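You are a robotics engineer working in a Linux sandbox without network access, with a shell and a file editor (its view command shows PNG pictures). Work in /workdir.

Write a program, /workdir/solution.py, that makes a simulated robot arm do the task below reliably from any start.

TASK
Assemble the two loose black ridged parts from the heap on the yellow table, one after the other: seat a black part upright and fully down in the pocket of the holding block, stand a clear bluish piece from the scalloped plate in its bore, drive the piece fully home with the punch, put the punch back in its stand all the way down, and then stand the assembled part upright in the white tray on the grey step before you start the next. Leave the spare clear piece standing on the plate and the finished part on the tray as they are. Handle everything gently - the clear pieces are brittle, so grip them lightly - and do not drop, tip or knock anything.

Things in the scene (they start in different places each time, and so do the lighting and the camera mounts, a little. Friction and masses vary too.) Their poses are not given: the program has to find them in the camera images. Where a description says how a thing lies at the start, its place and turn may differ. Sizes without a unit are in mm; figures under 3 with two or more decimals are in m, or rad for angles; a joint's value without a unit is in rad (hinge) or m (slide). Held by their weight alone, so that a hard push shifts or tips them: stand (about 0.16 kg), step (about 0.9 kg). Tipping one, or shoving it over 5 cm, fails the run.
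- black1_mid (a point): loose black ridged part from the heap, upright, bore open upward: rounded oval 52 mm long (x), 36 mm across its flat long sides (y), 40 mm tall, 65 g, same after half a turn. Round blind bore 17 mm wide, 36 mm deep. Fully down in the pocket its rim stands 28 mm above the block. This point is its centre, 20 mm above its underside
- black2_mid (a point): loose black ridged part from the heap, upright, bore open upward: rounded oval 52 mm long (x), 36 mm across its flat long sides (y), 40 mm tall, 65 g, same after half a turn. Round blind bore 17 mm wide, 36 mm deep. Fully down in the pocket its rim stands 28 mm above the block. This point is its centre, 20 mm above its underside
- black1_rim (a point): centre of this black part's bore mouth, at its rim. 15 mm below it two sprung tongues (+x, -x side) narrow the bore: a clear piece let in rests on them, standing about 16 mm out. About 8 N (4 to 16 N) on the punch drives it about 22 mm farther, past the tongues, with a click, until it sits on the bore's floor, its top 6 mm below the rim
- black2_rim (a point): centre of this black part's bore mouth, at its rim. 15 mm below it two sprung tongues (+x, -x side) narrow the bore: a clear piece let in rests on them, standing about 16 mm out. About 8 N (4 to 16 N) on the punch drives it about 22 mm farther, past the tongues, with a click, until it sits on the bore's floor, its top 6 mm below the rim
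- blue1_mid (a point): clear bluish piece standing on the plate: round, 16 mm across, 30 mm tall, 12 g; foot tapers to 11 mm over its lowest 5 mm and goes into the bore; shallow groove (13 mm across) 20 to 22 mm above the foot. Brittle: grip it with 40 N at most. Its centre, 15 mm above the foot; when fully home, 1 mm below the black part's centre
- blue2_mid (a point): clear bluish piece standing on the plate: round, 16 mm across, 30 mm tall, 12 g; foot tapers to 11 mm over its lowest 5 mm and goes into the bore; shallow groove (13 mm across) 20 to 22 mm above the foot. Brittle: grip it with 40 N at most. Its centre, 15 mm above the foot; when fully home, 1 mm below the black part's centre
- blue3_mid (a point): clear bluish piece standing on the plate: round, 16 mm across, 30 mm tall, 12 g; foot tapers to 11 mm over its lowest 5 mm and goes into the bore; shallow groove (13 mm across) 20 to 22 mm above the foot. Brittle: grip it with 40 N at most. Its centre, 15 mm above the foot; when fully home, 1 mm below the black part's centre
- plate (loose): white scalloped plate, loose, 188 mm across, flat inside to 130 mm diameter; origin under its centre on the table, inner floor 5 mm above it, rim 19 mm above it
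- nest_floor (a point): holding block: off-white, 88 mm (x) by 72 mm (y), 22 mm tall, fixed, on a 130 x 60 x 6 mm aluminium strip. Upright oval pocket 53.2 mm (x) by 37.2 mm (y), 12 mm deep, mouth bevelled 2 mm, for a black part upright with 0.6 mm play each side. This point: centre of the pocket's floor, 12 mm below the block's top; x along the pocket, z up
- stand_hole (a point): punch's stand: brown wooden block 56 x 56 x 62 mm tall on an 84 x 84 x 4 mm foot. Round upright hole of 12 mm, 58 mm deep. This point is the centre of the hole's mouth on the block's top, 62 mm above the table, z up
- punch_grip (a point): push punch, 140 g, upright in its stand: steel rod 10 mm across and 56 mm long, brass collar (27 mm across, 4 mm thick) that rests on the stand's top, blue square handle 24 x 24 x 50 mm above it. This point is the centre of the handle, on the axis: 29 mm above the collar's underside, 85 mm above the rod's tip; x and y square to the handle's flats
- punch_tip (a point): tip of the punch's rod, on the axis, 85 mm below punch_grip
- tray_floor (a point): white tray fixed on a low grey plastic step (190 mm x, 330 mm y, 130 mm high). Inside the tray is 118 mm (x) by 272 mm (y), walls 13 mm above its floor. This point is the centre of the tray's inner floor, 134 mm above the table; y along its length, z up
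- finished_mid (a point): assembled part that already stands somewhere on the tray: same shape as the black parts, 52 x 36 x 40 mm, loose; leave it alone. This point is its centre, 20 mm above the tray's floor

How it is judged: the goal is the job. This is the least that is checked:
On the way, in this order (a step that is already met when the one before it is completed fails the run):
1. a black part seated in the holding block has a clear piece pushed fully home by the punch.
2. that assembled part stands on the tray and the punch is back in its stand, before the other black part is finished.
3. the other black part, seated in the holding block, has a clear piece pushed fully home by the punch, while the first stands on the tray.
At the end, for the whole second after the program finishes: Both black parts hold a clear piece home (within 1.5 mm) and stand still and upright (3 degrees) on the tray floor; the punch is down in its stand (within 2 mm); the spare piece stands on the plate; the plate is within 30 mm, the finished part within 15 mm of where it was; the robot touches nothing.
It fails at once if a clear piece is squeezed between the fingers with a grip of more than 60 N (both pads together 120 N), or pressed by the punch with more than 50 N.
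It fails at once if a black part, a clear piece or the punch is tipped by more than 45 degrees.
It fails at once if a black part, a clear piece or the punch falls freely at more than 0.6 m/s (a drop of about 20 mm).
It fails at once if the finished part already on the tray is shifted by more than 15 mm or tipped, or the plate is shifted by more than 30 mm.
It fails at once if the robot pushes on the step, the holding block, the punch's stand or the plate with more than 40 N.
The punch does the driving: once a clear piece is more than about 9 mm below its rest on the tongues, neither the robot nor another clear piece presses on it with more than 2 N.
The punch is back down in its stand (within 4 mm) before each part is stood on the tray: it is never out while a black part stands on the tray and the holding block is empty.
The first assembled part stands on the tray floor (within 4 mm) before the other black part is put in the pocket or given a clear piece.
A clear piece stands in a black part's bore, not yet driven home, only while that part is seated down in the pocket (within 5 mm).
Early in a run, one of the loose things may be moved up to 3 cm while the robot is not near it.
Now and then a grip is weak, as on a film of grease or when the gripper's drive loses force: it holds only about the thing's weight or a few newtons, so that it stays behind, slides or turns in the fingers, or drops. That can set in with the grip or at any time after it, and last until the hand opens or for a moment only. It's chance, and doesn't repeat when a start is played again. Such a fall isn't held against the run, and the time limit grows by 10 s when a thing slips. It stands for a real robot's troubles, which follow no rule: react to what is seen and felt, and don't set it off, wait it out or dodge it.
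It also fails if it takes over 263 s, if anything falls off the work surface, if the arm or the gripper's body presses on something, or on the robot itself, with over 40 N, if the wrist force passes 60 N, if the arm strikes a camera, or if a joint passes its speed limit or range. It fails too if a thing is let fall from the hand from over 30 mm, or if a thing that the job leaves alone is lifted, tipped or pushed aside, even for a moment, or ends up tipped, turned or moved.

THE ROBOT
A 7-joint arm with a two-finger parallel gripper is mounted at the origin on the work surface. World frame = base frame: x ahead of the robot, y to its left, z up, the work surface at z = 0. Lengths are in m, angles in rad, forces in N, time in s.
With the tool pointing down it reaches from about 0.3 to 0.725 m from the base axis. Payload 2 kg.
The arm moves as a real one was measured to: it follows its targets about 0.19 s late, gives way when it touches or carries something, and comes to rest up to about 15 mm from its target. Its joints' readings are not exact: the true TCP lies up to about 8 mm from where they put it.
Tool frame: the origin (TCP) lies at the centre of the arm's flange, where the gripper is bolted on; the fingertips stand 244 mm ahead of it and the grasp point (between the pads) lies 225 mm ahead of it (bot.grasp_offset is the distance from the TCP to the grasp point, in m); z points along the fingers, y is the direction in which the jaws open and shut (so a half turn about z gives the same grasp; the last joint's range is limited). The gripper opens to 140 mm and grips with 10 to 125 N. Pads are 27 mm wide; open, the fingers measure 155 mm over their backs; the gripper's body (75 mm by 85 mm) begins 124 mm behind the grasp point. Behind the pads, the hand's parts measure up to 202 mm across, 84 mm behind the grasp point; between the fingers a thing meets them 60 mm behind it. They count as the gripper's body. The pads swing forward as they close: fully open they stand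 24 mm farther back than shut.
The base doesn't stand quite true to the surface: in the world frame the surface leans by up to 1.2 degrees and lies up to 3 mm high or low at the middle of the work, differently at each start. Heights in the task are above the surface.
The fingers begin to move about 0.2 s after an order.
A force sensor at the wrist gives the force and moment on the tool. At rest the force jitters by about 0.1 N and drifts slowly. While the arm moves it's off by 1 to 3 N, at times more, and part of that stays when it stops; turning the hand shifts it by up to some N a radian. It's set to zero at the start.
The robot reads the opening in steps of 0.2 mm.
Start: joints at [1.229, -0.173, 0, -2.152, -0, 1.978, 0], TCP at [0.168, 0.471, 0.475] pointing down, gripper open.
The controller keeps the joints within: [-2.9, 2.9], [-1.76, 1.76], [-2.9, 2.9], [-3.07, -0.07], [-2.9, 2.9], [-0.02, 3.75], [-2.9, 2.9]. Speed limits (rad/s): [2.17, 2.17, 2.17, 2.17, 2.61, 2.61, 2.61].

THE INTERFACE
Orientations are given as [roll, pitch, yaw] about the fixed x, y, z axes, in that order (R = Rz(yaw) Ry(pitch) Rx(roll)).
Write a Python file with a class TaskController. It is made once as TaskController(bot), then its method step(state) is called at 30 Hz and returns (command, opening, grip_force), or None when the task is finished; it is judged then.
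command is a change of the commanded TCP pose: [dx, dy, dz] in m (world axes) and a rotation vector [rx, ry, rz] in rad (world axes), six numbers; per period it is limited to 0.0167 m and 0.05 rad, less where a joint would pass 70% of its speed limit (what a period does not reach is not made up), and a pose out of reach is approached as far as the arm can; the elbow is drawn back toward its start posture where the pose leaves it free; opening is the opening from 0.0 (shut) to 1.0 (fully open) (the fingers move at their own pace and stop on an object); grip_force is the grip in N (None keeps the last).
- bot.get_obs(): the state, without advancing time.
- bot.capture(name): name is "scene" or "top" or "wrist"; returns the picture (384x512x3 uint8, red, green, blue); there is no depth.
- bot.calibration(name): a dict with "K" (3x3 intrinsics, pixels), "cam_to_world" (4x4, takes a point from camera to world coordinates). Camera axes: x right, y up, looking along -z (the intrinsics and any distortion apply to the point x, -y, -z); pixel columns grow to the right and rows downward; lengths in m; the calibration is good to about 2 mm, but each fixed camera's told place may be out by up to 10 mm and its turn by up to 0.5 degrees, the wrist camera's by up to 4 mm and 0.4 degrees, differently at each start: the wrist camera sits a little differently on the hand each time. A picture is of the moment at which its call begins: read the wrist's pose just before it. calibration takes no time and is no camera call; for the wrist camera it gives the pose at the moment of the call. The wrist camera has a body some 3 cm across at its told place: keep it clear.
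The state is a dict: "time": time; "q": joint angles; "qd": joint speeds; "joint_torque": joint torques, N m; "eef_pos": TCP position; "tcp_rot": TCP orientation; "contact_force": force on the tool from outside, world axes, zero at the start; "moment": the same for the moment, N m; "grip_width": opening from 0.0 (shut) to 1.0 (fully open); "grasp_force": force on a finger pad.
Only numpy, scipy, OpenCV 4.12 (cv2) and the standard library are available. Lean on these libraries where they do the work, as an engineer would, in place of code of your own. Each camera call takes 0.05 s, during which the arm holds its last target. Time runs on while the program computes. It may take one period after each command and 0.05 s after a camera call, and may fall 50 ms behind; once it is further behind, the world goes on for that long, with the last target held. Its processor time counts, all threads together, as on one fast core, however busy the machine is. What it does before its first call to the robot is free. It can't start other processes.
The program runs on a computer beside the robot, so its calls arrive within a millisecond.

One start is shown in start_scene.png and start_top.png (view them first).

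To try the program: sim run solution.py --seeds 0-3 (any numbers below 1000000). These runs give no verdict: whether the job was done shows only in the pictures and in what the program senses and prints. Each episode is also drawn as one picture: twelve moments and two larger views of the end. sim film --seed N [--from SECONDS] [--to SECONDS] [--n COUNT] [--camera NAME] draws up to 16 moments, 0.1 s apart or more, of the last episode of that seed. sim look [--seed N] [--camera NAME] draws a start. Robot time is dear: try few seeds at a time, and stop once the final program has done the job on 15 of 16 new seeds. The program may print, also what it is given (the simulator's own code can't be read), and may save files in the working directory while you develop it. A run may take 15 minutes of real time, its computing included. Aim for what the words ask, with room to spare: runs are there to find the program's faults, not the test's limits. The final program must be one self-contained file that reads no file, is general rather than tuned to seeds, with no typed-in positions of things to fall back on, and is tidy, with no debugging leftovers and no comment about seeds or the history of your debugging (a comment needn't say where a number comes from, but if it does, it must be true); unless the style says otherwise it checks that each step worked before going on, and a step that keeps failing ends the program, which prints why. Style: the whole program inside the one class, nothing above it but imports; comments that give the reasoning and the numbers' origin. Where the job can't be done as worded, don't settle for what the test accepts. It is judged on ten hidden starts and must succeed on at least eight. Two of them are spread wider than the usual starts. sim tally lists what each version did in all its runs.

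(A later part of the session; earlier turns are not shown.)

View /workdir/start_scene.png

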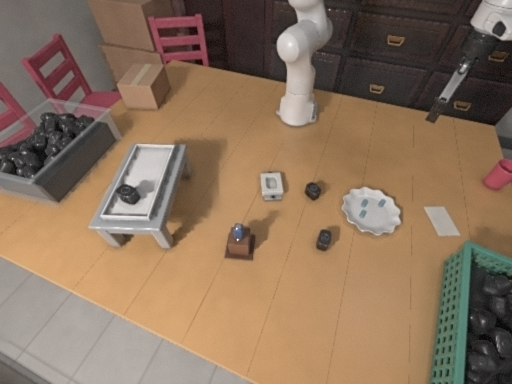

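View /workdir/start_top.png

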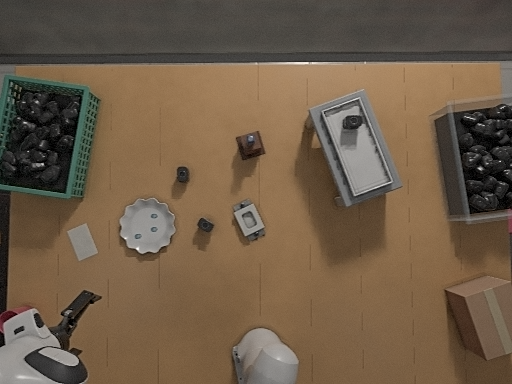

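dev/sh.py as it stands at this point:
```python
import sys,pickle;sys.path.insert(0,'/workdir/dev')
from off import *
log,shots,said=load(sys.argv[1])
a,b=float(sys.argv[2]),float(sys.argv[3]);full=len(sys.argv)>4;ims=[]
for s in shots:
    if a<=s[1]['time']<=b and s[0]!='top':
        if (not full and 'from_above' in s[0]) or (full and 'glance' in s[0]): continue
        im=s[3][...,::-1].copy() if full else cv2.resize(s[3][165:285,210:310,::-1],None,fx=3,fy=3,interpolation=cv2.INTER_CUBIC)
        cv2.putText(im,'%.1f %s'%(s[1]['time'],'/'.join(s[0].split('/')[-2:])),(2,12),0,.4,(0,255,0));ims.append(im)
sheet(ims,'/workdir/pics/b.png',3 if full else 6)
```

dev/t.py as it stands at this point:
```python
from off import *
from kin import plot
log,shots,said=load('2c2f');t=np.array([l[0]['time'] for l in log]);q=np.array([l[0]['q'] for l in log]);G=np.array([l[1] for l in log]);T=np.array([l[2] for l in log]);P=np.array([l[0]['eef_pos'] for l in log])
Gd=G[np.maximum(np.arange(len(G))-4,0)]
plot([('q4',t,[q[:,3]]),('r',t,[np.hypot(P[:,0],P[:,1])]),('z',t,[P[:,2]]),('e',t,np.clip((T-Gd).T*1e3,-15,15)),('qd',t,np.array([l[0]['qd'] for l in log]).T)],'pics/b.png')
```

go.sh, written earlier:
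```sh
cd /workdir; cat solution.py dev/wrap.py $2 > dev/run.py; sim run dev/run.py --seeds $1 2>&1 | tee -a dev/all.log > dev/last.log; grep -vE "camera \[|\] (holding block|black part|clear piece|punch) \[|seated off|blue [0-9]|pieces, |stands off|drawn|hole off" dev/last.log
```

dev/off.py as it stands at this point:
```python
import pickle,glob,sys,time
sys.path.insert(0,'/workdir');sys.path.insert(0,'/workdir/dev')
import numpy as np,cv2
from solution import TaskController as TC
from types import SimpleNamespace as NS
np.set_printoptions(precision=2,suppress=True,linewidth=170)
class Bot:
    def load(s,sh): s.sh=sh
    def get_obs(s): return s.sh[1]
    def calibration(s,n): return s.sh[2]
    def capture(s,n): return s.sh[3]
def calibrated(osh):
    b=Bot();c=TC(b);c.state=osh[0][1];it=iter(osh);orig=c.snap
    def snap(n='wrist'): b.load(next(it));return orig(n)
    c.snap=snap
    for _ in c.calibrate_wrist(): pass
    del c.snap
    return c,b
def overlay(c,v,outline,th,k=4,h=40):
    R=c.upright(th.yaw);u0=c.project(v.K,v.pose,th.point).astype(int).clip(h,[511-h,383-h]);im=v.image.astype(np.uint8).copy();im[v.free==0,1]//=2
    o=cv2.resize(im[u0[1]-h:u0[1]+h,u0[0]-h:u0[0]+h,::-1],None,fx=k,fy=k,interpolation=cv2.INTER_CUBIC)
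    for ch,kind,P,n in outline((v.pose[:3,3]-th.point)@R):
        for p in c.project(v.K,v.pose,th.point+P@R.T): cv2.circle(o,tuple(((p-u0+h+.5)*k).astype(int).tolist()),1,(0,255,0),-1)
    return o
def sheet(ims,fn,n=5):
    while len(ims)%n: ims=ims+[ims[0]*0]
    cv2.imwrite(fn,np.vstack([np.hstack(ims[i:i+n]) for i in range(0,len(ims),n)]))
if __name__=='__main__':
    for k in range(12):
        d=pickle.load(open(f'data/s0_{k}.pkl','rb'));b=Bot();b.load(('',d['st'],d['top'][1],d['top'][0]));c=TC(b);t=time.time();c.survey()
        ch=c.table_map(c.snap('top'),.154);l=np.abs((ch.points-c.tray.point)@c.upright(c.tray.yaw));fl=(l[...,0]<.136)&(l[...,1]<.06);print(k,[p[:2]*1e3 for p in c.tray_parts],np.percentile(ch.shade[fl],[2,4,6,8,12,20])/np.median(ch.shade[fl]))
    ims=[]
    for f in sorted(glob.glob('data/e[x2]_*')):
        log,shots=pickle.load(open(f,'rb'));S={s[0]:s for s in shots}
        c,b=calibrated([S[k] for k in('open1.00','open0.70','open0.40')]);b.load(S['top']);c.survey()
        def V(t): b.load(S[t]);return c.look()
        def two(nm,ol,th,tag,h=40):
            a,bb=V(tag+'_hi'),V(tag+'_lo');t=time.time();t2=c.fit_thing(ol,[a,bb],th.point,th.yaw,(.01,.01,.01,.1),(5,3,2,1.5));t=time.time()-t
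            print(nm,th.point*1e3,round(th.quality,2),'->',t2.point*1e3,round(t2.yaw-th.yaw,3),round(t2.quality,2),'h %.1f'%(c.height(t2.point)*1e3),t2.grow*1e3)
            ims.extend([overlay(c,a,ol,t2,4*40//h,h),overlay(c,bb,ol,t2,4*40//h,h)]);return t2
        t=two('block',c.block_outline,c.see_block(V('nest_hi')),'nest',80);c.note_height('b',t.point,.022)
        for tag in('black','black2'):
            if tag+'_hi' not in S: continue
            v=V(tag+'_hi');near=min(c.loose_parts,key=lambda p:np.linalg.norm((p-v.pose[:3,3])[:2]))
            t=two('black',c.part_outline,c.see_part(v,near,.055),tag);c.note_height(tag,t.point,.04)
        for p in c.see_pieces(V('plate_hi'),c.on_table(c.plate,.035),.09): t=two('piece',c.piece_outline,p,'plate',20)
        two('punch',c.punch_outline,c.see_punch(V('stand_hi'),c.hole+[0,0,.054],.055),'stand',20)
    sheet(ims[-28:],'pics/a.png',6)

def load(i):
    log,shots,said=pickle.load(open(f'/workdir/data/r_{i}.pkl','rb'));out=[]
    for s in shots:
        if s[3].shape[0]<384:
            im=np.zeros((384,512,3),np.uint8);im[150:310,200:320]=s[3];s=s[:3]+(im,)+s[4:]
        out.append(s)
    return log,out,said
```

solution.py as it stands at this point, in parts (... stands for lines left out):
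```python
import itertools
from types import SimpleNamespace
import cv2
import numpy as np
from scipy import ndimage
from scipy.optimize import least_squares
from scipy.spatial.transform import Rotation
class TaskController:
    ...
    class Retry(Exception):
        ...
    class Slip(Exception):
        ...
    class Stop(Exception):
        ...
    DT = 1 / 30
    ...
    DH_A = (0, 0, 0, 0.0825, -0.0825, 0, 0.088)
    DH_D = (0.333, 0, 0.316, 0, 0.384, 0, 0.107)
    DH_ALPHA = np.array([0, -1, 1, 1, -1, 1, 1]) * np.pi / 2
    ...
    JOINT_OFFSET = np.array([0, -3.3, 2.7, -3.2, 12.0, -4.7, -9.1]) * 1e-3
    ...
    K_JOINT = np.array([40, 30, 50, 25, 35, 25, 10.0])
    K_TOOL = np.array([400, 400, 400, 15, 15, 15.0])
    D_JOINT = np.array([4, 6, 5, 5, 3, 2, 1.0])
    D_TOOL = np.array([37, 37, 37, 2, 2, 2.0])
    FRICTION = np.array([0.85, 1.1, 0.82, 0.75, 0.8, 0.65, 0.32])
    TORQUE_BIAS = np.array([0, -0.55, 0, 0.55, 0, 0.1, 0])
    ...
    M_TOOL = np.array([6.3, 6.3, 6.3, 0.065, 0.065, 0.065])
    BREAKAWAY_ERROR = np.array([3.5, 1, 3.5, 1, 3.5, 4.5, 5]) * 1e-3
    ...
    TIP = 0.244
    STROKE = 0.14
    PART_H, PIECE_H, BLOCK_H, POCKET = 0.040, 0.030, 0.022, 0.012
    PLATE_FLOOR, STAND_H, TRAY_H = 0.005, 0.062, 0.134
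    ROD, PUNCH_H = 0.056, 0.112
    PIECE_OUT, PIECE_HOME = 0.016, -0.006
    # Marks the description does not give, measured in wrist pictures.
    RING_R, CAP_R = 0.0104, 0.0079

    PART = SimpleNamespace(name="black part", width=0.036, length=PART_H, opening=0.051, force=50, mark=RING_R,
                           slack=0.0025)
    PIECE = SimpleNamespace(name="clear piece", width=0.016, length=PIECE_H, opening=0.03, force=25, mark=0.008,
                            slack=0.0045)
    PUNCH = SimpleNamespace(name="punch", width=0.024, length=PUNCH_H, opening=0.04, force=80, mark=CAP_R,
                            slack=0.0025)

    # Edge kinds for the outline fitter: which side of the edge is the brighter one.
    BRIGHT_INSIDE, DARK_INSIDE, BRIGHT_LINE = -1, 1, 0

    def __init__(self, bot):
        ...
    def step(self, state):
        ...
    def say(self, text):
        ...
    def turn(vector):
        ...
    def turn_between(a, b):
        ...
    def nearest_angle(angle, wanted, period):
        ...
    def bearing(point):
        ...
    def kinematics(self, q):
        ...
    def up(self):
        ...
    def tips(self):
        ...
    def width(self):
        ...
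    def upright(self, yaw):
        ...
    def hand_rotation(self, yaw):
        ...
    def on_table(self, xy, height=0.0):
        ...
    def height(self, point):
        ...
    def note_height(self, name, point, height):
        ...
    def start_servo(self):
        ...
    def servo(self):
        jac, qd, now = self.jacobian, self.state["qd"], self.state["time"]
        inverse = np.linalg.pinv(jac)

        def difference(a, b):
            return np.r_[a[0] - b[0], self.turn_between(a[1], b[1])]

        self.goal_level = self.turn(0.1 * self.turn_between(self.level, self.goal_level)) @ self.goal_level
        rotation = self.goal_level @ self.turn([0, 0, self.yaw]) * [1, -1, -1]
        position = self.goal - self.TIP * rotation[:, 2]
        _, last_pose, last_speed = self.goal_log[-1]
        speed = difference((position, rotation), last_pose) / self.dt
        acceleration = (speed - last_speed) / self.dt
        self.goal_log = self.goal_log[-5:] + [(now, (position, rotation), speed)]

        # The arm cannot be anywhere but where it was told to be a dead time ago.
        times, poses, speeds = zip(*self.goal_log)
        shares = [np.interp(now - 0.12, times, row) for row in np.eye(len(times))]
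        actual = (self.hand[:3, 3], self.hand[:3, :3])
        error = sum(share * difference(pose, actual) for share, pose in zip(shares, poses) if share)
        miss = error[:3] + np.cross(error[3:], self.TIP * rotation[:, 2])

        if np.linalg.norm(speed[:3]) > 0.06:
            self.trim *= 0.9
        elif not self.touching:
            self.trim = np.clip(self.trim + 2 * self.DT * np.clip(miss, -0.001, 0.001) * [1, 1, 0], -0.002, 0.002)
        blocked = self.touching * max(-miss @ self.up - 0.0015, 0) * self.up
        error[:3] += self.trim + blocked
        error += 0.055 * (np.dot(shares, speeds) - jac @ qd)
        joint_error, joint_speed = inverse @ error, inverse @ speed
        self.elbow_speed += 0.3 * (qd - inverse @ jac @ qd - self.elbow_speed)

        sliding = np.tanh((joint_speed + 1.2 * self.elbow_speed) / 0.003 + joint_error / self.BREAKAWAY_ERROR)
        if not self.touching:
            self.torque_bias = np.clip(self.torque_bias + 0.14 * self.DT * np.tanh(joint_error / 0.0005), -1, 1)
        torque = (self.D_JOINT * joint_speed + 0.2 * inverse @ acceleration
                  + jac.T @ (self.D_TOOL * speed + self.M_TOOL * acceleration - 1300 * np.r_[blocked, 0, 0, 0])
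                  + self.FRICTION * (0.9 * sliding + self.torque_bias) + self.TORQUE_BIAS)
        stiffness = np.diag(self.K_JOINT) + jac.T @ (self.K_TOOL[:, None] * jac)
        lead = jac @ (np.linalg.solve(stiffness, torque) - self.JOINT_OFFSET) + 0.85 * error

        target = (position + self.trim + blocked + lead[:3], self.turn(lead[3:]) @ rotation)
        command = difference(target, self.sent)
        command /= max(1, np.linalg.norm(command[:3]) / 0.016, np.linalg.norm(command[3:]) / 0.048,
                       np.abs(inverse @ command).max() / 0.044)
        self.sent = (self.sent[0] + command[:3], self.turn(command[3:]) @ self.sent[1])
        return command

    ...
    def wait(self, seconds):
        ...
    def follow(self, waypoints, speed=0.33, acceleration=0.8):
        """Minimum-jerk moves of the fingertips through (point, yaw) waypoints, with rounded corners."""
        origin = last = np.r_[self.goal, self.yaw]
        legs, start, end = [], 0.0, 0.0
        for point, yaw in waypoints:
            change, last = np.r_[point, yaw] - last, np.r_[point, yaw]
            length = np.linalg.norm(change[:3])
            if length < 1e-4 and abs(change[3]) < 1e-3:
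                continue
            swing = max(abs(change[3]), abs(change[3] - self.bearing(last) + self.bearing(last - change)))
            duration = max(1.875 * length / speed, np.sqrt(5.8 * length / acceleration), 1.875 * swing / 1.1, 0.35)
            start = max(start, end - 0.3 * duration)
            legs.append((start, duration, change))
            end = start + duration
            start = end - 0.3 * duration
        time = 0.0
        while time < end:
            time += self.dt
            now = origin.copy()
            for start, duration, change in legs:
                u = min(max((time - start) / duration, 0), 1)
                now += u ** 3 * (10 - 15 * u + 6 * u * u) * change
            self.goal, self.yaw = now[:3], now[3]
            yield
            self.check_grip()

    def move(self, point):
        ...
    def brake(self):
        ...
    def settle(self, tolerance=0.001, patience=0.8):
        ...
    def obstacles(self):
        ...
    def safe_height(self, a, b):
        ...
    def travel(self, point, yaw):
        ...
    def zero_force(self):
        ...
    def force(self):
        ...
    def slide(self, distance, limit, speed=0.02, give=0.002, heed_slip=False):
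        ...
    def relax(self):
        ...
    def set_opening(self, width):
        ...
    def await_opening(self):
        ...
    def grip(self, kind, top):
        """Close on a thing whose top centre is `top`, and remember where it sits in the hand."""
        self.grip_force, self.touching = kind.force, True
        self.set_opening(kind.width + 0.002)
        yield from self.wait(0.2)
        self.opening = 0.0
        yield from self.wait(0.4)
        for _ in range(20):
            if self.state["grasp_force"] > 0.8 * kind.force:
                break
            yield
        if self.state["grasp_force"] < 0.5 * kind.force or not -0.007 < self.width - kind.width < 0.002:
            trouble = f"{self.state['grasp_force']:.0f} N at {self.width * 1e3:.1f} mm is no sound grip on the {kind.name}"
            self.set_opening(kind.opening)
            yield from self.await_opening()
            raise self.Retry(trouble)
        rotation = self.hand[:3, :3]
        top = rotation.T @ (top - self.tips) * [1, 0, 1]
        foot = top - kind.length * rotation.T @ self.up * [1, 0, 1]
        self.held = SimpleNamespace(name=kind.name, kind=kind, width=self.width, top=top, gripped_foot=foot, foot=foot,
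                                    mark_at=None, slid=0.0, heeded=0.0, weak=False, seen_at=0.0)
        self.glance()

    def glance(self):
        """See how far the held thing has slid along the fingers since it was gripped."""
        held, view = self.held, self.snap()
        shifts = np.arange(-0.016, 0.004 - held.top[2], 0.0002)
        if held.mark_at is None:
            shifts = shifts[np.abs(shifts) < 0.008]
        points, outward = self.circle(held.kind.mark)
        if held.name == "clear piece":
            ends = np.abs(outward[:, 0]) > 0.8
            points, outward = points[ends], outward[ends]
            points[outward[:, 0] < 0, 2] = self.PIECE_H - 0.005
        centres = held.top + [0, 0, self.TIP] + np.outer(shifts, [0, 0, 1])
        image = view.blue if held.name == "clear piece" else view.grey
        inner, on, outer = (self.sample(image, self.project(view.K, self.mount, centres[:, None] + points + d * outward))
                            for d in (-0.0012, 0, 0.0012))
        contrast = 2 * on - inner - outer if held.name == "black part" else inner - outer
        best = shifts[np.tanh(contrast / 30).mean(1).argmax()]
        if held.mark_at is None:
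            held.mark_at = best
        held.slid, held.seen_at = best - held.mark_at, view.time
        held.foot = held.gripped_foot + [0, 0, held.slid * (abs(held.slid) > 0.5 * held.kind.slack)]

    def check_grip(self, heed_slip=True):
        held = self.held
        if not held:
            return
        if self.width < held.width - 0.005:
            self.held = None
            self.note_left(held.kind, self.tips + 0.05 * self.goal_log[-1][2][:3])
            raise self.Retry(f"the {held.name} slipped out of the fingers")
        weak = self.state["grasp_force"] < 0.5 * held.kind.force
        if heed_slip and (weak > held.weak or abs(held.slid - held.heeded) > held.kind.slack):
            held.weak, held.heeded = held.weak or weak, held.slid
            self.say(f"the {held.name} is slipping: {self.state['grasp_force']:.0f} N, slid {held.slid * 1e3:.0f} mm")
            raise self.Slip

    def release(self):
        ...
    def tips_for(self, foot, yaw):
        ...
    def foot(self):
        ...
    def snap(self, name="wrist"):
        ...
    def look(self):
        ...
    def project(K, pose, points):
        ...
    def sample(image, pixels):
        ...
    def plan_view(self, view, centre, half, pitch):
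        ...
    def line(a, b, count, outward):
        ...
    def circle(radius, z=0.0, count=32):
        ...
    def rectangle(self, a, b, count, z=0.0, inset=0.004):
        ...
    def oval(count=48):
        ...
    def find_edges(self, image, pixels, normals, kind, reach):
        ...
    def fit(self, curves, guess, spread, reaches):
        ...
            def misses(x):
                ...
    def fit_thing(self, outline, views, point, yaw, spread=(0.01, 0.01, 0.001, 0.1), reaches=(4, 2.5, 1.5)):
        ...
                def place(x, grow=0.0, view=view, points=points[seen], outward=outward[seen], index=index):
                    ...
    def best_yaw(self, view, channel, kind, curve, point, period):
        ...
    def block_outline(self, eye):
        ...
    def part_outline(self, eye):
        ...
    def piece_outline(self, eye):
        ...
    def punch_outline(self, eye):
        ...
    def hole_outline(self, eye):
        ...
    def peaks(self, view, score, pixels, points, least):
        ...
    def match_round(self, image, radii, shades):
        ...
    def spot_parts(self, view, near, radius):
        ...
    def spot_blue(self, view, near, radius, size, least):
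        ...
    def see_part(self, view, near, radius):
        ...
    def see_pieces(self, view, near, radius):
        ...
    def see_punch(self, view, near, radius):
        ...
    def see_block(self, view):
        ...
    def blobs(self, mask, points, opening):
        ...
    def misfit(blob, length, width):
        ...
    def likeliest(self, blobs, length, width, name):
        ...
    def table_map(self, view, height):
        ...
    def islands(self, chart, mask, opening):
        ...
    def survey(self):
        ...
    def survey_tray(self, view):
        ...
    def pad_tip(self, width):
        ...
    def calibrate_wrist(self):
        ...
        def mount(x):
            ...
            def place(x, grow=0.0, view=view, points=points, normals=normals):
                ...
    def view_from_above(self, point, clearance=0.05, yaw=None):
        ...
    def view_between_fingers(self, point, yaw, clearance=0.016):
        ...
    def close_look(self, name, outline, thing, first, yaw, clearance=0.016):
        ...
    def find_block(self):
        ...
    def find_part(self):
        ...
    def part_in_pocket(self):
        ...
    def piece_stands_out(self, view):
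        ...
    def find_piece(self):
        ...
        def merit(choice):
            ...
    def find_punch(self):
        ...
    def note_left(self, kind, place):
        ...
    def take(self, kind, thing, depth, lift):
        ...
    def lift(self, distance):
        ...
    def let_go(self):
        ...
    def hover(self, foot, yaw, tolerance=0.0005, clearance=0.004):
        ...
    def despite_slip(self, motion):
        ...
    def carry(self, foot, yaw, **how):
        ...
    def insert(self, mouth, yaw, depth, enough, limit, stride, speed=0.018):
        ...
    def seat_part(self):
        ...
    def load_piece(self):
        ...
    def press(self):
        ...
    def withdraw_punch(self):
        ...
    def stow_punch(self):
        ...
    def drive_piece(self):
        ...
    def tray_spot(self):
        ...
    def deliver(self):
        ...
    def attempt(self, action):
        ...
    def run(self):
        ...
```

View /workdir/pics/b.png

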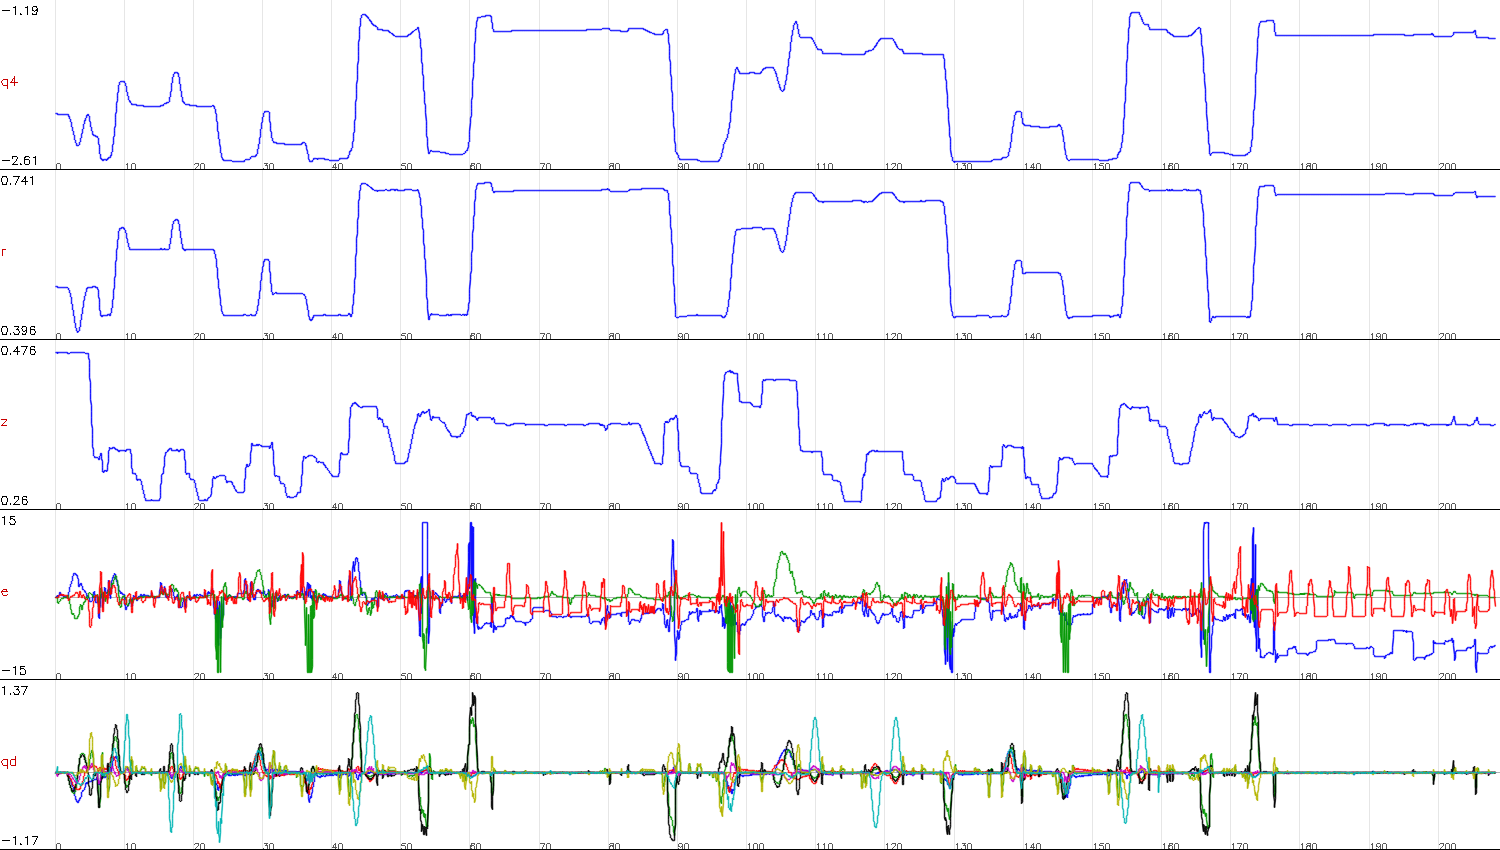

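```bash
cd /workdir; python3 dev/sh.py 4cb0 24.5 33; cat > dev/t.py <<'E'
from off import *
for i,t0 in(('2c2f',14.2),('2c2f',115.6),('4cb0',75.9),('5434',28.5),('5434',125.3)):
    log,shots,said=load(i);L=[l for l in log if t0-.8<l[0]['time']<t0+.8]
    print(i,' '.join('%.1f'%l[0]['grasp_force'] for l in L));print('   z',' '.join('%.1f'%((l[2][2]-L[0][2][2])*1e3) for l in L[::3]),'slid',' '.join('%.1f'%(l[7]*1e3) for l in L[::3]))
E
python3 dev/t.py
```

View /workdir/pics/b.png

```text
2c2f 0.0 0.0 0.0 0.0 0.0 0.0 0.0 0.0 0.0 0.0 0.0 0.0 0.0 0.0 52.5 52.0 52.0 52.0 52.0 52.0 52.2 52.2 22.9 17.9 17.1 16.7 16.6 16.2 16.0 16.0 16.0 16.0 16.0 16.0 16.0 16.0 16.0 16.0 16.0 16.0 16.0 0.0 0.0 0.0 0.0
   z 0.0 -0.0 -0.1 -0.1 -0.1 1.1 1.1 0.2 0.5 -0.2 -0.1 -0.1 -0.2 -0.1 -0.2 slid 0.0 0.0 0.0 0.0 0.0 0.0 0.0 0.0 0.0 -0.6 -0.6 -0.6 0.0 0.0 0.0
2c2f 0.0 0.0 0.0 0.0 0.0 0.0 0.0 0.0 0.0 0.0 0.0 0.0 0.0 0.0 0.0 0.0 52.5 52.0 52.0 52.0 52.1 52.3 36.3 11.4 3.5 2.3 2.0 1.9 1.9 1.8 1.9 1.8 1.8 1.8 1.8 1.8 1.8 1.9 1.9 1.9 1.9 0.0 0.0 0.0 0.0
   z 0.0 -0.0 -0.0 -0.0 -0.0 -0.0 0.8 0.3 0.1 0.2 0.0 0.0 -0.0 -0.0 -0.1 slid 0.0 0.0 0.0 0.0 0.0 0.0 0.0 0.0 0.0 0.0 0.2 0.2 0.0 0.0 0.0
4cb0 0.0 0.0 0.0 0.0 0.0 0.0 0.0 0.0 0.0 0.0 0.0 0.0 0.0 0.0 0.0 0.0 52.4 51.9 51.9 51.9 51.9 52.0 27.6 21.8 20.0 19.7 19.5 19.5 19.1 18.9 18.9 18.9 18.9 18.9 18.9 18.9 18.9 18.9 18.9 18.9 18.9 0.0 0.0 0.0 0.0
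   z 0.0 -0.0 -0.0 -0.0 -0.1 -0.1 1.5 0.7 0.1 0.2 -0.1 -0.1 -0.1 -0.1 -0.1 slid 0.0 0.0 0.0 0.0 0.0 0.0 0.0 0.0 0.0 0.0 -0.4 -0.4 0.0 0.0 0.0
5434 0.0 0.0 0.0 0.0 0.0 0.0 0.0 0.0 0.0 0.0 0.0 0.0 0.0 0.0 0.0 0.0 0.0 26.5 24.4 24.4 24.4 24.4 24.5 10.0 4.6 3.6 3.4 3.3 3.3 3.3 3.3 3.3 3.3 3.3 3.3 3.3 3.3 0.0 0.0 0.0 0.0 0.0 0.0 0.0 0.0
   z 0.0 -0.0 -0.1 -0.1 -0.1 -0.1 0.2 0.4 0.1 0.2 0.1 0.1 0.1 0.0 0.0 slid 0.0 0.0 0.0 0.0 0.0 0.0 0.0 0.0 0.0 0.0 0.0 0.0 0.0 0.0 0.0
5434 0.0 0.0 0.0 0.0 0.0 0.0 0.0 0.0 0.0 0.0 0.0 0.0 0.0 0.0 79.6 79.1 79.1 79.2 79.3 79.4 55.2 33.0 28.9 27.9 27.5 27.0 27.1 26.9 26.9 27.0 27.0 27.0 27.0 27.0 27.0 27.0 27.0 27.0 27.0 0.0 0.0 0.0 0.0 0.0 0.0
   z 0.0 -0.0 -0.0 -0.1 -0.1 0.7 0.2 0.1 0.0 0.0 0.0 -0.0 -0.0 -0.1 -0.4 slid 0.0 0.0 0.0 0.0 0.0 0.0 0.0 0.0 0.0 0.4 0.4 0.0 0.0 0.0 0.0
```

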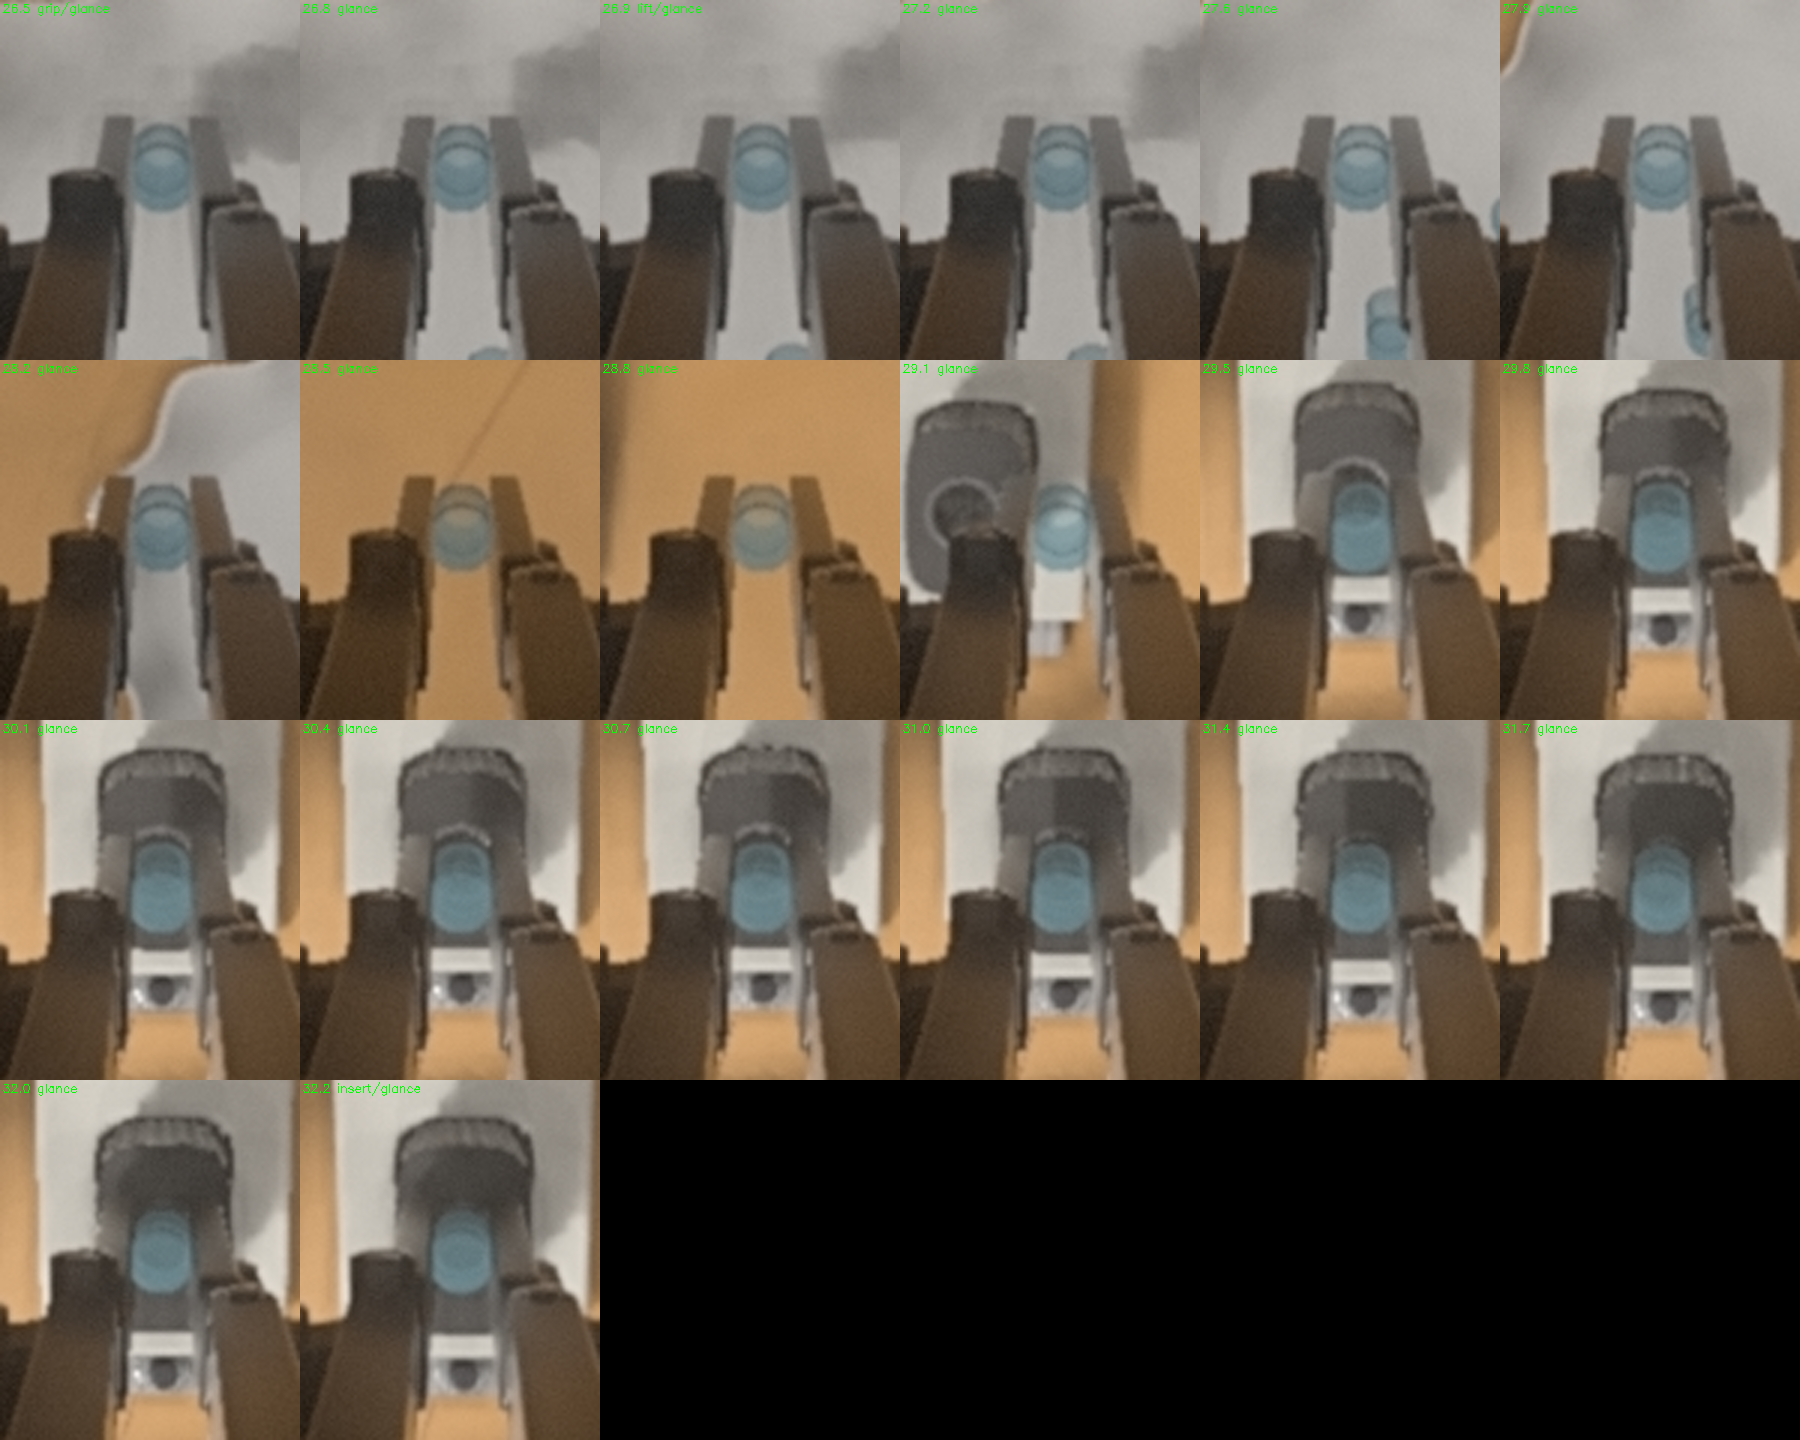

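```bash
cd /workdir; cat > dev/t.py <<'E'
from off import *
res={}
for i in('2c2f','4cb0','7916','5434'):
    log,shots,said=load(i);c,b=calibrated([s for s in shots if 'calibrate' in s[0]]);ref={};prev=None
    for s in shots:
        h=s[4]['held']
        if not h or h['name']!='clear piece' or 'glance' not in s[0]: continue
        b.load(s);v=c.snap();sh=np.arange(-.016,.017,.0002);cen=h['top']+[0,0,c.TIP]+np.outer(sh,[0,0,1])
        P,n=c.circle(.008,count=64);o={}
        for nm,sel in(('far',n[:,0]>.8),('both',abs(n[:,0])>.8)):
            p=P[sel].copy();nn=n[sel];p[nn[:,0]<0,2]=.025
            def d(im,e): 
                a,bb=(c.sample(im,c.project(v.K,c.mount,cen[:,None]+p+k*nn)) for k in(-e,e));return a-bb
            B=d(v.blue,.0012);Y=d(v.grey,.0006);Rr=d(v.image[...,0],.0006)
            o[nm+'B']=np.tanh(B/30).mean(1);o[nm+'Blin']=B.mean(1);o[nm+'Y*B']=(np.abs(Y)*np.tanh(B/8)).mean(1);o[nm+'Y+B']=np.abs(Y.mean(1))*np.tanh(B.mean(1)/8)+.5*B.mean(1)
        for k,sc in o.items():
            x=sh[sc.argmax()]*1e3
            if 'grip/' in s[0]: ref[k]=x
            res.setdefault(k,[]).append(x-ref[k])
for k,v in res.items(): print(k,np.percentile(v,[0,2,10,50,90,98,100]))
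for i in('2c2f','4cb0','7916','5434'):
    log,shots,said=load(i)
    for nm in('black part','punch'): print(nm,np.percentile([l[7]*1e3 for l in log if l[6]==nm],[0,2,50,98,100]))
E
python3 dev/t.py
```

```text
Still running in the background as job /tmp/bash_jobs.1000/7a52aa626455 (pid 29827).
```

```bash
kill -- -$(cat /tmp/bash_jobs.1000/7a52aa626455/pid); cd /workdir; python3 - <<'E'
s=open('dev/off.py').read()
s=s.replace("    for _ in c.calibrate_wrist(): pass","    c.state=dict(c.state)\n    for _ in c.calibrate_wrist(): c.state['time']+=1/30")
open('dev/off.py','w').write(s)
E
timeout 200 python3 dev/t.py
```

```text
[   4.7 s] camera [-1.   -1.08  1.28 -2.9   2.34 -3.91] q 0.99
[   4.8 s] camera [-0.74  1.57  1.5  -1.85  6.95  1.25] q 1.00
[   4.7 s] camera [-1.84 -1.35 -1.98  4.91  0.94  0.55] q 1.00
[   4.7 s] camera [-2.8   1.2  -1.47 -3.57  0.69 -1.46] q 1.00
farB [-2.6  -2.2  -2.   -1.    0.    0.29  1.  ]
farBlin [-2.6  -2.2  -2.   -1.    0.    0.29  1.  ]
farY*B [-14.6  -12.89  -9.4   -0.4    0.2    0.49   0.6 ]
farY+B [-13.    -9.6   -7.24  -0.4    0.4    0.6    0.6 ]
bothB [-3.2  -3.09 -2.2  -0.2   0.    0.4   0.6 ]
bothBlin [-3.2  -2.89 -1.8  -0.6   0.2   0.4   0.6 ]
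bothY*B [-9.2  -8.69 -1.46 -0.2   0.2   0.29  0.4 ]
bothY+B [-7.8  -6.58 -1.2  -0.2   0.2   0.2   0.4 ]
black part [-1.  -0.8 -0.2  0.2  0.4]
punch [-0.8 -0.6  0.   0.2  0.2]
black part [-1.4  -1.2  -0.4   0.71  1.  ]
punch [-0.8 -0.8  0.   0.4  0.4]
black part [-2.  -2.  -0.4  0.   0.4]
punch [0.  0.  0.2 0.4 0.4]
black part [-1.4 -1.2  0.   0.2  0.6]
punch [-0.6 -0.4  0.   0.4  0.4]
```

```bash
cd /workdir; python3 - <<'E'
s=open('dev/t.py').read()
s=s.replace("        for k,sc in o.items():","""            o[nm+'mix']=np.tanh(B/30).mean(1)*(1+np.tanh(np.abs(Y)/15).mean(1));o[nm+'mix2']=(np.tanh(B/15)*(.5+np.tanh(np.abs(Y)/15))).mean(1);o[nm+'mix3']=(np.tanh(B/30)*np.tanh(np.abs(Y)/15)).mean(1)
        for k,sc in o.items():""")
open('dev/t.py','w').write(s)
E
timeout 200 python3 dev/t.py | grep mix
```

```text
farmix [-3.2 -1.8 -1.6 -0.8  0.2  0.4  0.8]
farmix2 [-4.6 -1.6 -1.4 -0.6  0.2  0.4  0.4]
farmix3 [-3.2 -1.6 -1.4 -0.6  0.2  0.4  0.6]
bothmix [-2.8  -2.69 -1.2  -0.2   0.4   0.6   1.  ]
bothmix2 [-2.6  -2.09 -1.2   0.    0.2   0.49  1.  ]
bothmix3 [-2.6  -2.   -1.   -0.2   0.2   0.49  1.  ]
```

```bash
cd /workdir; python3 - <<'E'
s=open('solution.py').read()
def between(a,b,new):
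    global s
    i=s.index(a);j=s.index(b,i) if b else len(s);s=s[:i]+new+s[j:]
def rep(a,b):
    global s
    assert a in s,a
    s=s.replace(a,b)
between("        target = (position + self.trim","        self.sent = (self.sent[0] + command",'''        if not self.touching and np.abs(speed).max() < 0.01 and np.abs(qd).max() < 0.02:
            stuck = error * np.repeat([np.linalg.norm(error[:3]) > 0.002, np.linalg.norm(error[3:]) > 0.012], 3)
            self.sent = (self.sent[0] - 2 * self.DT * stuck[:3], self.turn(-2 * self.DT * stuck[3:]) @ self.sent[1])

        target = (position + self.trim + blocked + lead[:3], self.turn(lead[3:]) @ rotation)
        command = difference(target, self.sent)
        midway = difference(self.sent, actual) + np.clip(command, -0.016, 0.016) / 2
        commanded_jac = self.kinematics(self.state["q"] + self.JOINT_OFFSET + inverse @ midway)[1]
        command /= max(1, np.linalg.norm(command[:3]) / 0.016, np.linalg.norm(command[3:]) / 0.048,
                       np.abs(np.linalg.pinv(commanded_jac) @ command).max() / 0.042)
''')
rep('''            duration = max(1.875 * length / speed, np.sqrt(5.8 * length / acceleration), 1.875 * swing / 1.1, 0.35)''','''            reach = abs(np.linalg.norm(last[:2]) - np.linalg.norm((last - change)[:2]))
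            duration = max(1.875 * max(length / speed, swing / 1.0, reach / 0.22), np.sqrt(5.8 * length / acceleration),
                           0.35)''')
between('        image = view.blue if held.name','        if held.mark_at is None:\n            held.mark_at','''
        def across(image, step):
            return self.sample(image, self.project(view.K, self.mount, centres[:, None] + points + step * outward))

        if held.kind is self.PART:
            score = np.tanh((2 * across(view.grey, 0) - across(view.grey, -0.0012) - across(view.grey, 0.0012)) / 30)
        elif held.kind is self.PUNCH:
            score = np.tanh((across(view.grey, -0.0012) - across(view.grey, 0.0012)) / 30)
        else:
            score = (np.tanh((across(view.blue, -0.0012) - across(view.blue, 0.0012)) / 30)
                     * np.tanh(np.abs(across(view.grey, -0.0006) - across(view.grey, 0.0006)) / 15))
        best = shifts[score.mean(1).argmax()]
''')
rep('if held.name == "clear piece":','if held.kind is self.PIECE:')
rep("points, outward = self.circle(held.kind.mark)","points, outward = self.circle(held.kind.mark, count=64)")
rep("mark=RING_R,\n                           slack=0.0025","mark=RING_R,\n                           slack=0.003")
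rep("slack=0.0045","slack=0.004")
rep("held.slid * (abs(held.slid) > 0.5 * held.kind.slack)","held.slid * (abs(held.slid) > 0.7 * held.kind.slack)")
rep('self.state["grasp_force"] < 0.5 * held.kind.force','self.state["grasp_force"] < 0.7 * held.kind.force')
rep('self.state["grasp_force"] < 0.5 * kind.force','self.state["grasp_force"] < 0.7 * kind.force')
open('solution.py','w').write(s)
E
bash dev/go.sh 8,12-18 || true
```

```text
seed 8: ran (176.64 s, 0.47 s of it while the program computed)
  peaks (forces smoothed over 0.04 s; joint_speed as a share of its limit): {'wrist_N': 14.16, 'joint_speed': 0.49}
  printed:
    [  19.6 s] black part in by 12.2 off [ 0.6 -0.2] slid -0.2
    id 2c2f
    [  33.7 s] clear piece in by 16.3 off [ 0.  -0.2] slid -0.8
    [  49.5 s] the punch is slipping: 11 N, slid -0 mm
    [  49.8 s] the punch is slipping: 84 N, slid 3 mm
    [  51.3 s] the punch is slipping: 82 N, slid 34 mm
    [  61.3 s] punch in by 56.8 off [0.5 0. ] slid -0.2
    [  62.3 s] the clear piece is not home; looking again
    [  79.7 s] punch at [ 0.9  0.1 -7.2] drive 0.5 N
    [  88.8 s] punch in by 56.1 off [0.8 0. ] slid 0.0
    [  93.3 s] tray spot [-28.  16.   0.] room 16
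    [ 101.8 s] on tray at [ 0.8 -0.7  1.5]
    [ 118.8 s] black part in by 12.2 off [0.5 0. ] slid -0.6
    [ 132.7 s] clear piece in by 15.7 off [ 0.  -0.1] slid -0.6
    [ 151.6 s] punch at [ 0.9  0.2 -7.3] drive 4.8 N
    [ 159.8 s] punch in by 56.1 off [0.8 0.1] slid 0.0
    [ 164.4 s] tray spot [-98. -16.   0.] room 13
    [ 172.7 s] on tray at [ 0.5 -0.6  2.3]
    [ 175.1 s] both parts are assembled and stand on the tray
seed 12: ran (148.61 s, 0.44 s of it while the program computed)
  peaks (forces smoothed over 0.04 s; joint_speed as a share of its limit): {'wrist_N': 13.12, 'joint_speed': 0.53}
  printed:
    [  20.9 s] black part in by 12.2 off [ 0.1 -0.1] slid 0.8
    id 0aa4
    [  37.9 s] clear piece in by 16.6 off [ 0.1 -0.1] slid -1.6
    [  56.4 s] punch at [ 0.4 -0.1 -7.5] drive 3.3 N
    [  63.9 s] punch in by 56.1 off [ 1.3 -0.5] slid 0.0
    [  67.0 s] tray spot [91. 16.  0.] room 9
    [  74.9 s] on tray at [ 1.1 -0.2  1. ]
    [  89.8 s] black part in by 11.9 off [ 0.3 -0.2] slid -1.2
    [ 106.2 s] clear piece in by 15.8 off [-0.1 -0.2] slid -1.8
    [ 125.1 s] punch at [ 0.6 -0.1 -8.1] drive 3.9 N
    [ 132.9 s] punch in by 56.1 off [ 1.2 -0.5] slid 0.0
    [ 136.1 s] tray spot [ 35. -16.   0.] room 9
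    [ 144.5 s] on tray at [ 0.8 -0.2  1.8]
    [ 147.1 s] both parts are assembled and stand on the tray
seed 13: ran (150.11 s, 0.36 s of it while the program computed)
  peaks (forces smoothed over 0.04 s; joint_speed as a share of its limit): {'wrist_N': 14.49, 'joint_speed': 0.46}
  printed:
    [  13.1 s] the black part is slipping: 24 N, slid 0 mm
    [  14.2 s] the black part did not come up with the fingers; looking again
    id 0bfa
    [  23.1 s] the black part is slipping: 13 N, slid 0 mm
    [  25.2 s] black part in by 14.7 off [0.7 0.1] slid -0.4
    [  38.4 s] clear piece in by 16.4 off [0.4 0.2] slid -0.4
    [  47.9 s] the punch is slipping: 55 N, slid 0 mm
    [  49.6 s] the punch did not come up with the fingers; looking again
    [  63.1 s] punch at [ 0.5  0.1 -7.4] drive 4.9 N
    [  70.9 s] punch in by 56.1 off [0.6 0.3] slid 0.0
    [  74.2 s] tray spot [91. 16.  0.] room 25
    [  83.3 s] on tray at [ 0.9 -0.5  1.7]
    [  96.4 s] black part in by 12.1 off [0.7 0.6] slid -0.2
    [ 110.0 s] clear piece in by 16.4 off [0.2 0.3] slid -1.0
    [ 125.8 s] punch at [ 0.4  0.2 -7.2] drive 4.2 N
    [ 133.2 s] punch in by 56.1 off [0.7 0.3] slid -0.2
    [ 136.6 s] tray spot [-91.  16.   0.] room 25
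    [ 146.2 s] on tray at [ 0.4 -0.4  2.2]
    [ 148.6 s] both parts are assembled and stand on the tray
seed 14: ran (147.64 s, 0.41 s of it while the program computed)
  peaks (forces smoothed over 0.04 s; joint_speed as a share of its limit): {'wrist_N': 13.09, 'joint_speed': 0.43}
  printed:
    id 9f57
    [  21.9 s] black part in by 13.9 off [ 0.4 -0.1] slid -0.2
    [  37.1 s] clear piece in by 16.5 off [ 0.5 -0.3] slid -0.8
    [  52.6 s] punch at [ 0.6  0.4 -7.3] drive 2.4 N
    [  60.0 s] punch in by 56.1 off [ 1.1 -0.4] slid 0.0
    [  63.5 s] tray spot [91. 16.  0.] room 22
    [  71.3 s] on tray at [ 1.  -0.6  1.5]
    [  86.3 s] black part in by 12.4 off [0.9 0. ] slid 0.0
    [  95.9 s] the clear piece is slipping: 10 N, slid 0 mm
    [  96.9 s] the clear piece did not come up with the fingers; looking again
    [ 108.9 s] clear piece in by 16.2 off [ 0.3 -0.1] slid -0.4
    [ 124.5 s] punch at [ 0.5  0.5 -7.4] drive 4.2 N
    [ 131.8 s] punch in by 56.1 off [ 1.5 -0.4] slid 0.0
    [ 135.3 s] tray spot [ 14. -16.   0.] room 22
    [ 143.7 s] on tray at [ 0.9 -0.5  1.4]
    [ 146.2 s] both parts are assembled and stand on the tray
seed 15: ran (145.77 s, 0.29 s of it while the program computed)
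  peaks (forces smoothed over 0.04 s; joint_speed as a share of its limit): {'wrist_N': 12.85, 'joint_speed': 0.46}
  printed:
    id 9572
    [  22.1 s] black part in by 11.8 off [0.1 0.3] slid -1.0
    [  38.1 s] clear piece in by 16.2 off [0.4 0.2] slid 0.0
    [  54.0 s] punch at [ 0.3 -0.4 -7.1] drive 4.0 N
    [  61.2 s] punch in by 56.1 off [0.9 1.1] slid 0.2
    [  64.8 s] tray spot [63. 16.  0.] room 22
    [  73.5 s] on tray at [ 1.2 -0.6  0.6]
    [  89.4 s] black part in by 12.1 off [0.4 0.2] slid -0.6
    [ 105.7 s] clear piece in by 16.7 off [-0.1  0.4] slid -0.2
    [ 121.6 s] punch at [ 0.4 -0.2 -7.3] drive 3.7 N
    [ 129.1 s] punch in by 56.1 off [1. 1.] slid -0.2
    [ 132.7 s] tray spot [-98.  16.   0.] room 22
    [ 141.8 s] on tray at [ 0.8 -0.6  0.3]
    [ 144.3 s] both parts are assembled and stand on the tray
seed 16: ran (164.32 s, 0.4 s of it while the program computed)
  peaks (forces smoothed over 0.04 s; joint_speed as a share of its limit): {'wrist_N': 13.84, 'joint_speed': 0.51}
  printed:
    [  19.3 s] black part in by 13.1 off [ 0.6 -0.1] slid -0.2
    id adb4
    [  32.5 s] clear piece in by 16.4 off [ 0.2 -0.1] slid -1.4
    [  52.4 s] punch at [ 0.5  0.5 -8.6] drive 4.1 N
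    [  60.8 s] punch in by 56.1 off [ 0.6 -0.4] slid 0.0
    [  64.6 s] tray spot [84.  0.  0.] room 30
    [  72.7 s] on tray at [ 1.1 -0.6  2.2]
    [  88.5 s] black part in by 12.8 off [0.4 0.1] slid -1.4
    [ 102.1 s] clear piece in by 16.4 off [0.1 0. ] slid -1.6
    [ 115.8 s] the punch is slipping: 13 N, slid -0 mm
    [ 116.1 s] the punch is slipping: 84 N, slid 7 mm
    [ 121.3 s] punch in by 55.7 off [ 0.7 -0.3] slid 7.0
    [ 122.5 s] the clear piece is not home; looking again
    [ 139.9 s] punch at [ 0.3  0.4 -8.3] drive 2.9 N
    [ 148.3 s] punch in by 56.1 off [ 0.9 -0.3] slid 0.0
    [ 152.1 s] tray spot [ 0. 16.  0.] room 25
    [ 160.4 s] on tray at [ 0.7 -0.5  2.7]
    [ 162.8 s] both parts are assembled and stand on the tray
seed 17: ran (175.88 s, 0.37 s of it while the program computed)
  peaks (forces smoothed over 0.04 s; joint_speed as a share of its limit): {'wrist_N': 13.72, 'joint_speed': 0.46}
  printed:
    id 312a
    [  22.1 s] black part in by 13.4 off [ 0.8 -0.1] slid -0.8
    [  31.6 s] the clear piece is slipping: 10 N, slid 0 mm
    [  32.7 s] the clear piece did not come up with the fingers; looking again
    [  44.9 s] clear piece in by 15.8 off [0.2 0.2] slid -1.2
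    [  62.2 s] punch at [ 0.2  0.3 -8.7] drive 4.7 N
    [  70.2 s] punch in by 56.1 off [0.7 1.1] slid 0.2
    [  73.8 s] tray spot [91.  0.  0.] room 29
    [  78.2 s] the black part is slipping: 35 N, slid 0 mm
    [  81.6 s] black part in by 12.9 off [0.9 0.1] slid -0.6
    [  82.7 s] set the black part down for a fresh grip; looking again
    [  84.0 s] tray spot [91.  0.  0.] room 29
    [  92.0 s] on tray at [ 0.8 -0.6  2.4]
    [ 111.5 s] black part in by 12.1 off [0.3 0.2] slid -0.8
    [ 126.8 s] clear piece in by 16.2 off [0.  0.3] slid -0.6
    [ 136.3 s] the punch is slipping: 55 N, slid 0 mm
    [ 137.6 s] the punch did not come up with the fingers; looking again
    [ 151.7 s] punch at [ 0.8 -1.1 -7.8] drive 3.8 N
    [ 159.7 s] punch in by 56.1 off [1. 1.] slid 0.0
    [ 163.2 s] tray spot [-84.   0.   0.] room 30
    [ 172.1 s] on tray at [ 0.8 -1.   2.1]
    [ 174.4 s] both parts are assembled and stand on the tray
seed 18: ran (144.96 s, 0.46 s of it while the program computed)
  peaks (forces smoothed over 0.04 s; joint_speed as a share of its limit): {'wrist_N': 11.4, 'joint_speed': 0.53}
  printed:
    [  18.2 s] black part in by 11.9 off [-0.5  0.5] slid -1.0
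    id 4682
    [  32.4 s] clear piece in by 16.0 off [0.  0.3] slid -1.0
    [  51.9 s] punch at [ 0.4  0.4 -7.6] drive 2.5 N
    [  59.4 s] punch in by 56.1 off [1.6 0.5] slid -0.2
    [  62.9 s] tray spot [77. 16.  0.] room 25
    [  71.6 s] on tray at [ 1.1 -0.2  1.2]
    [  87.6 s] black part in by 12.2 off [0.3 0.2] slid -1.8
    [ 101.8 s] clear piece in by 15.7 off [0.2 0.2] slid -1.6
    [ 121.1 s] punch at [ 0.3  0.3 -7.8] drive 2.4 N
    [ 128.7 s] punch in by 56.1 off [1.8 0.5] slid 0.0
    [ 132.2 s] tray spot [-7.  0.  0.] room 27
    [ 141.0 s] on tray at [ 0.6 -0.3  2.1]
    [ 143.5 s] both parts are assembled and stand on the tray
8 run
```

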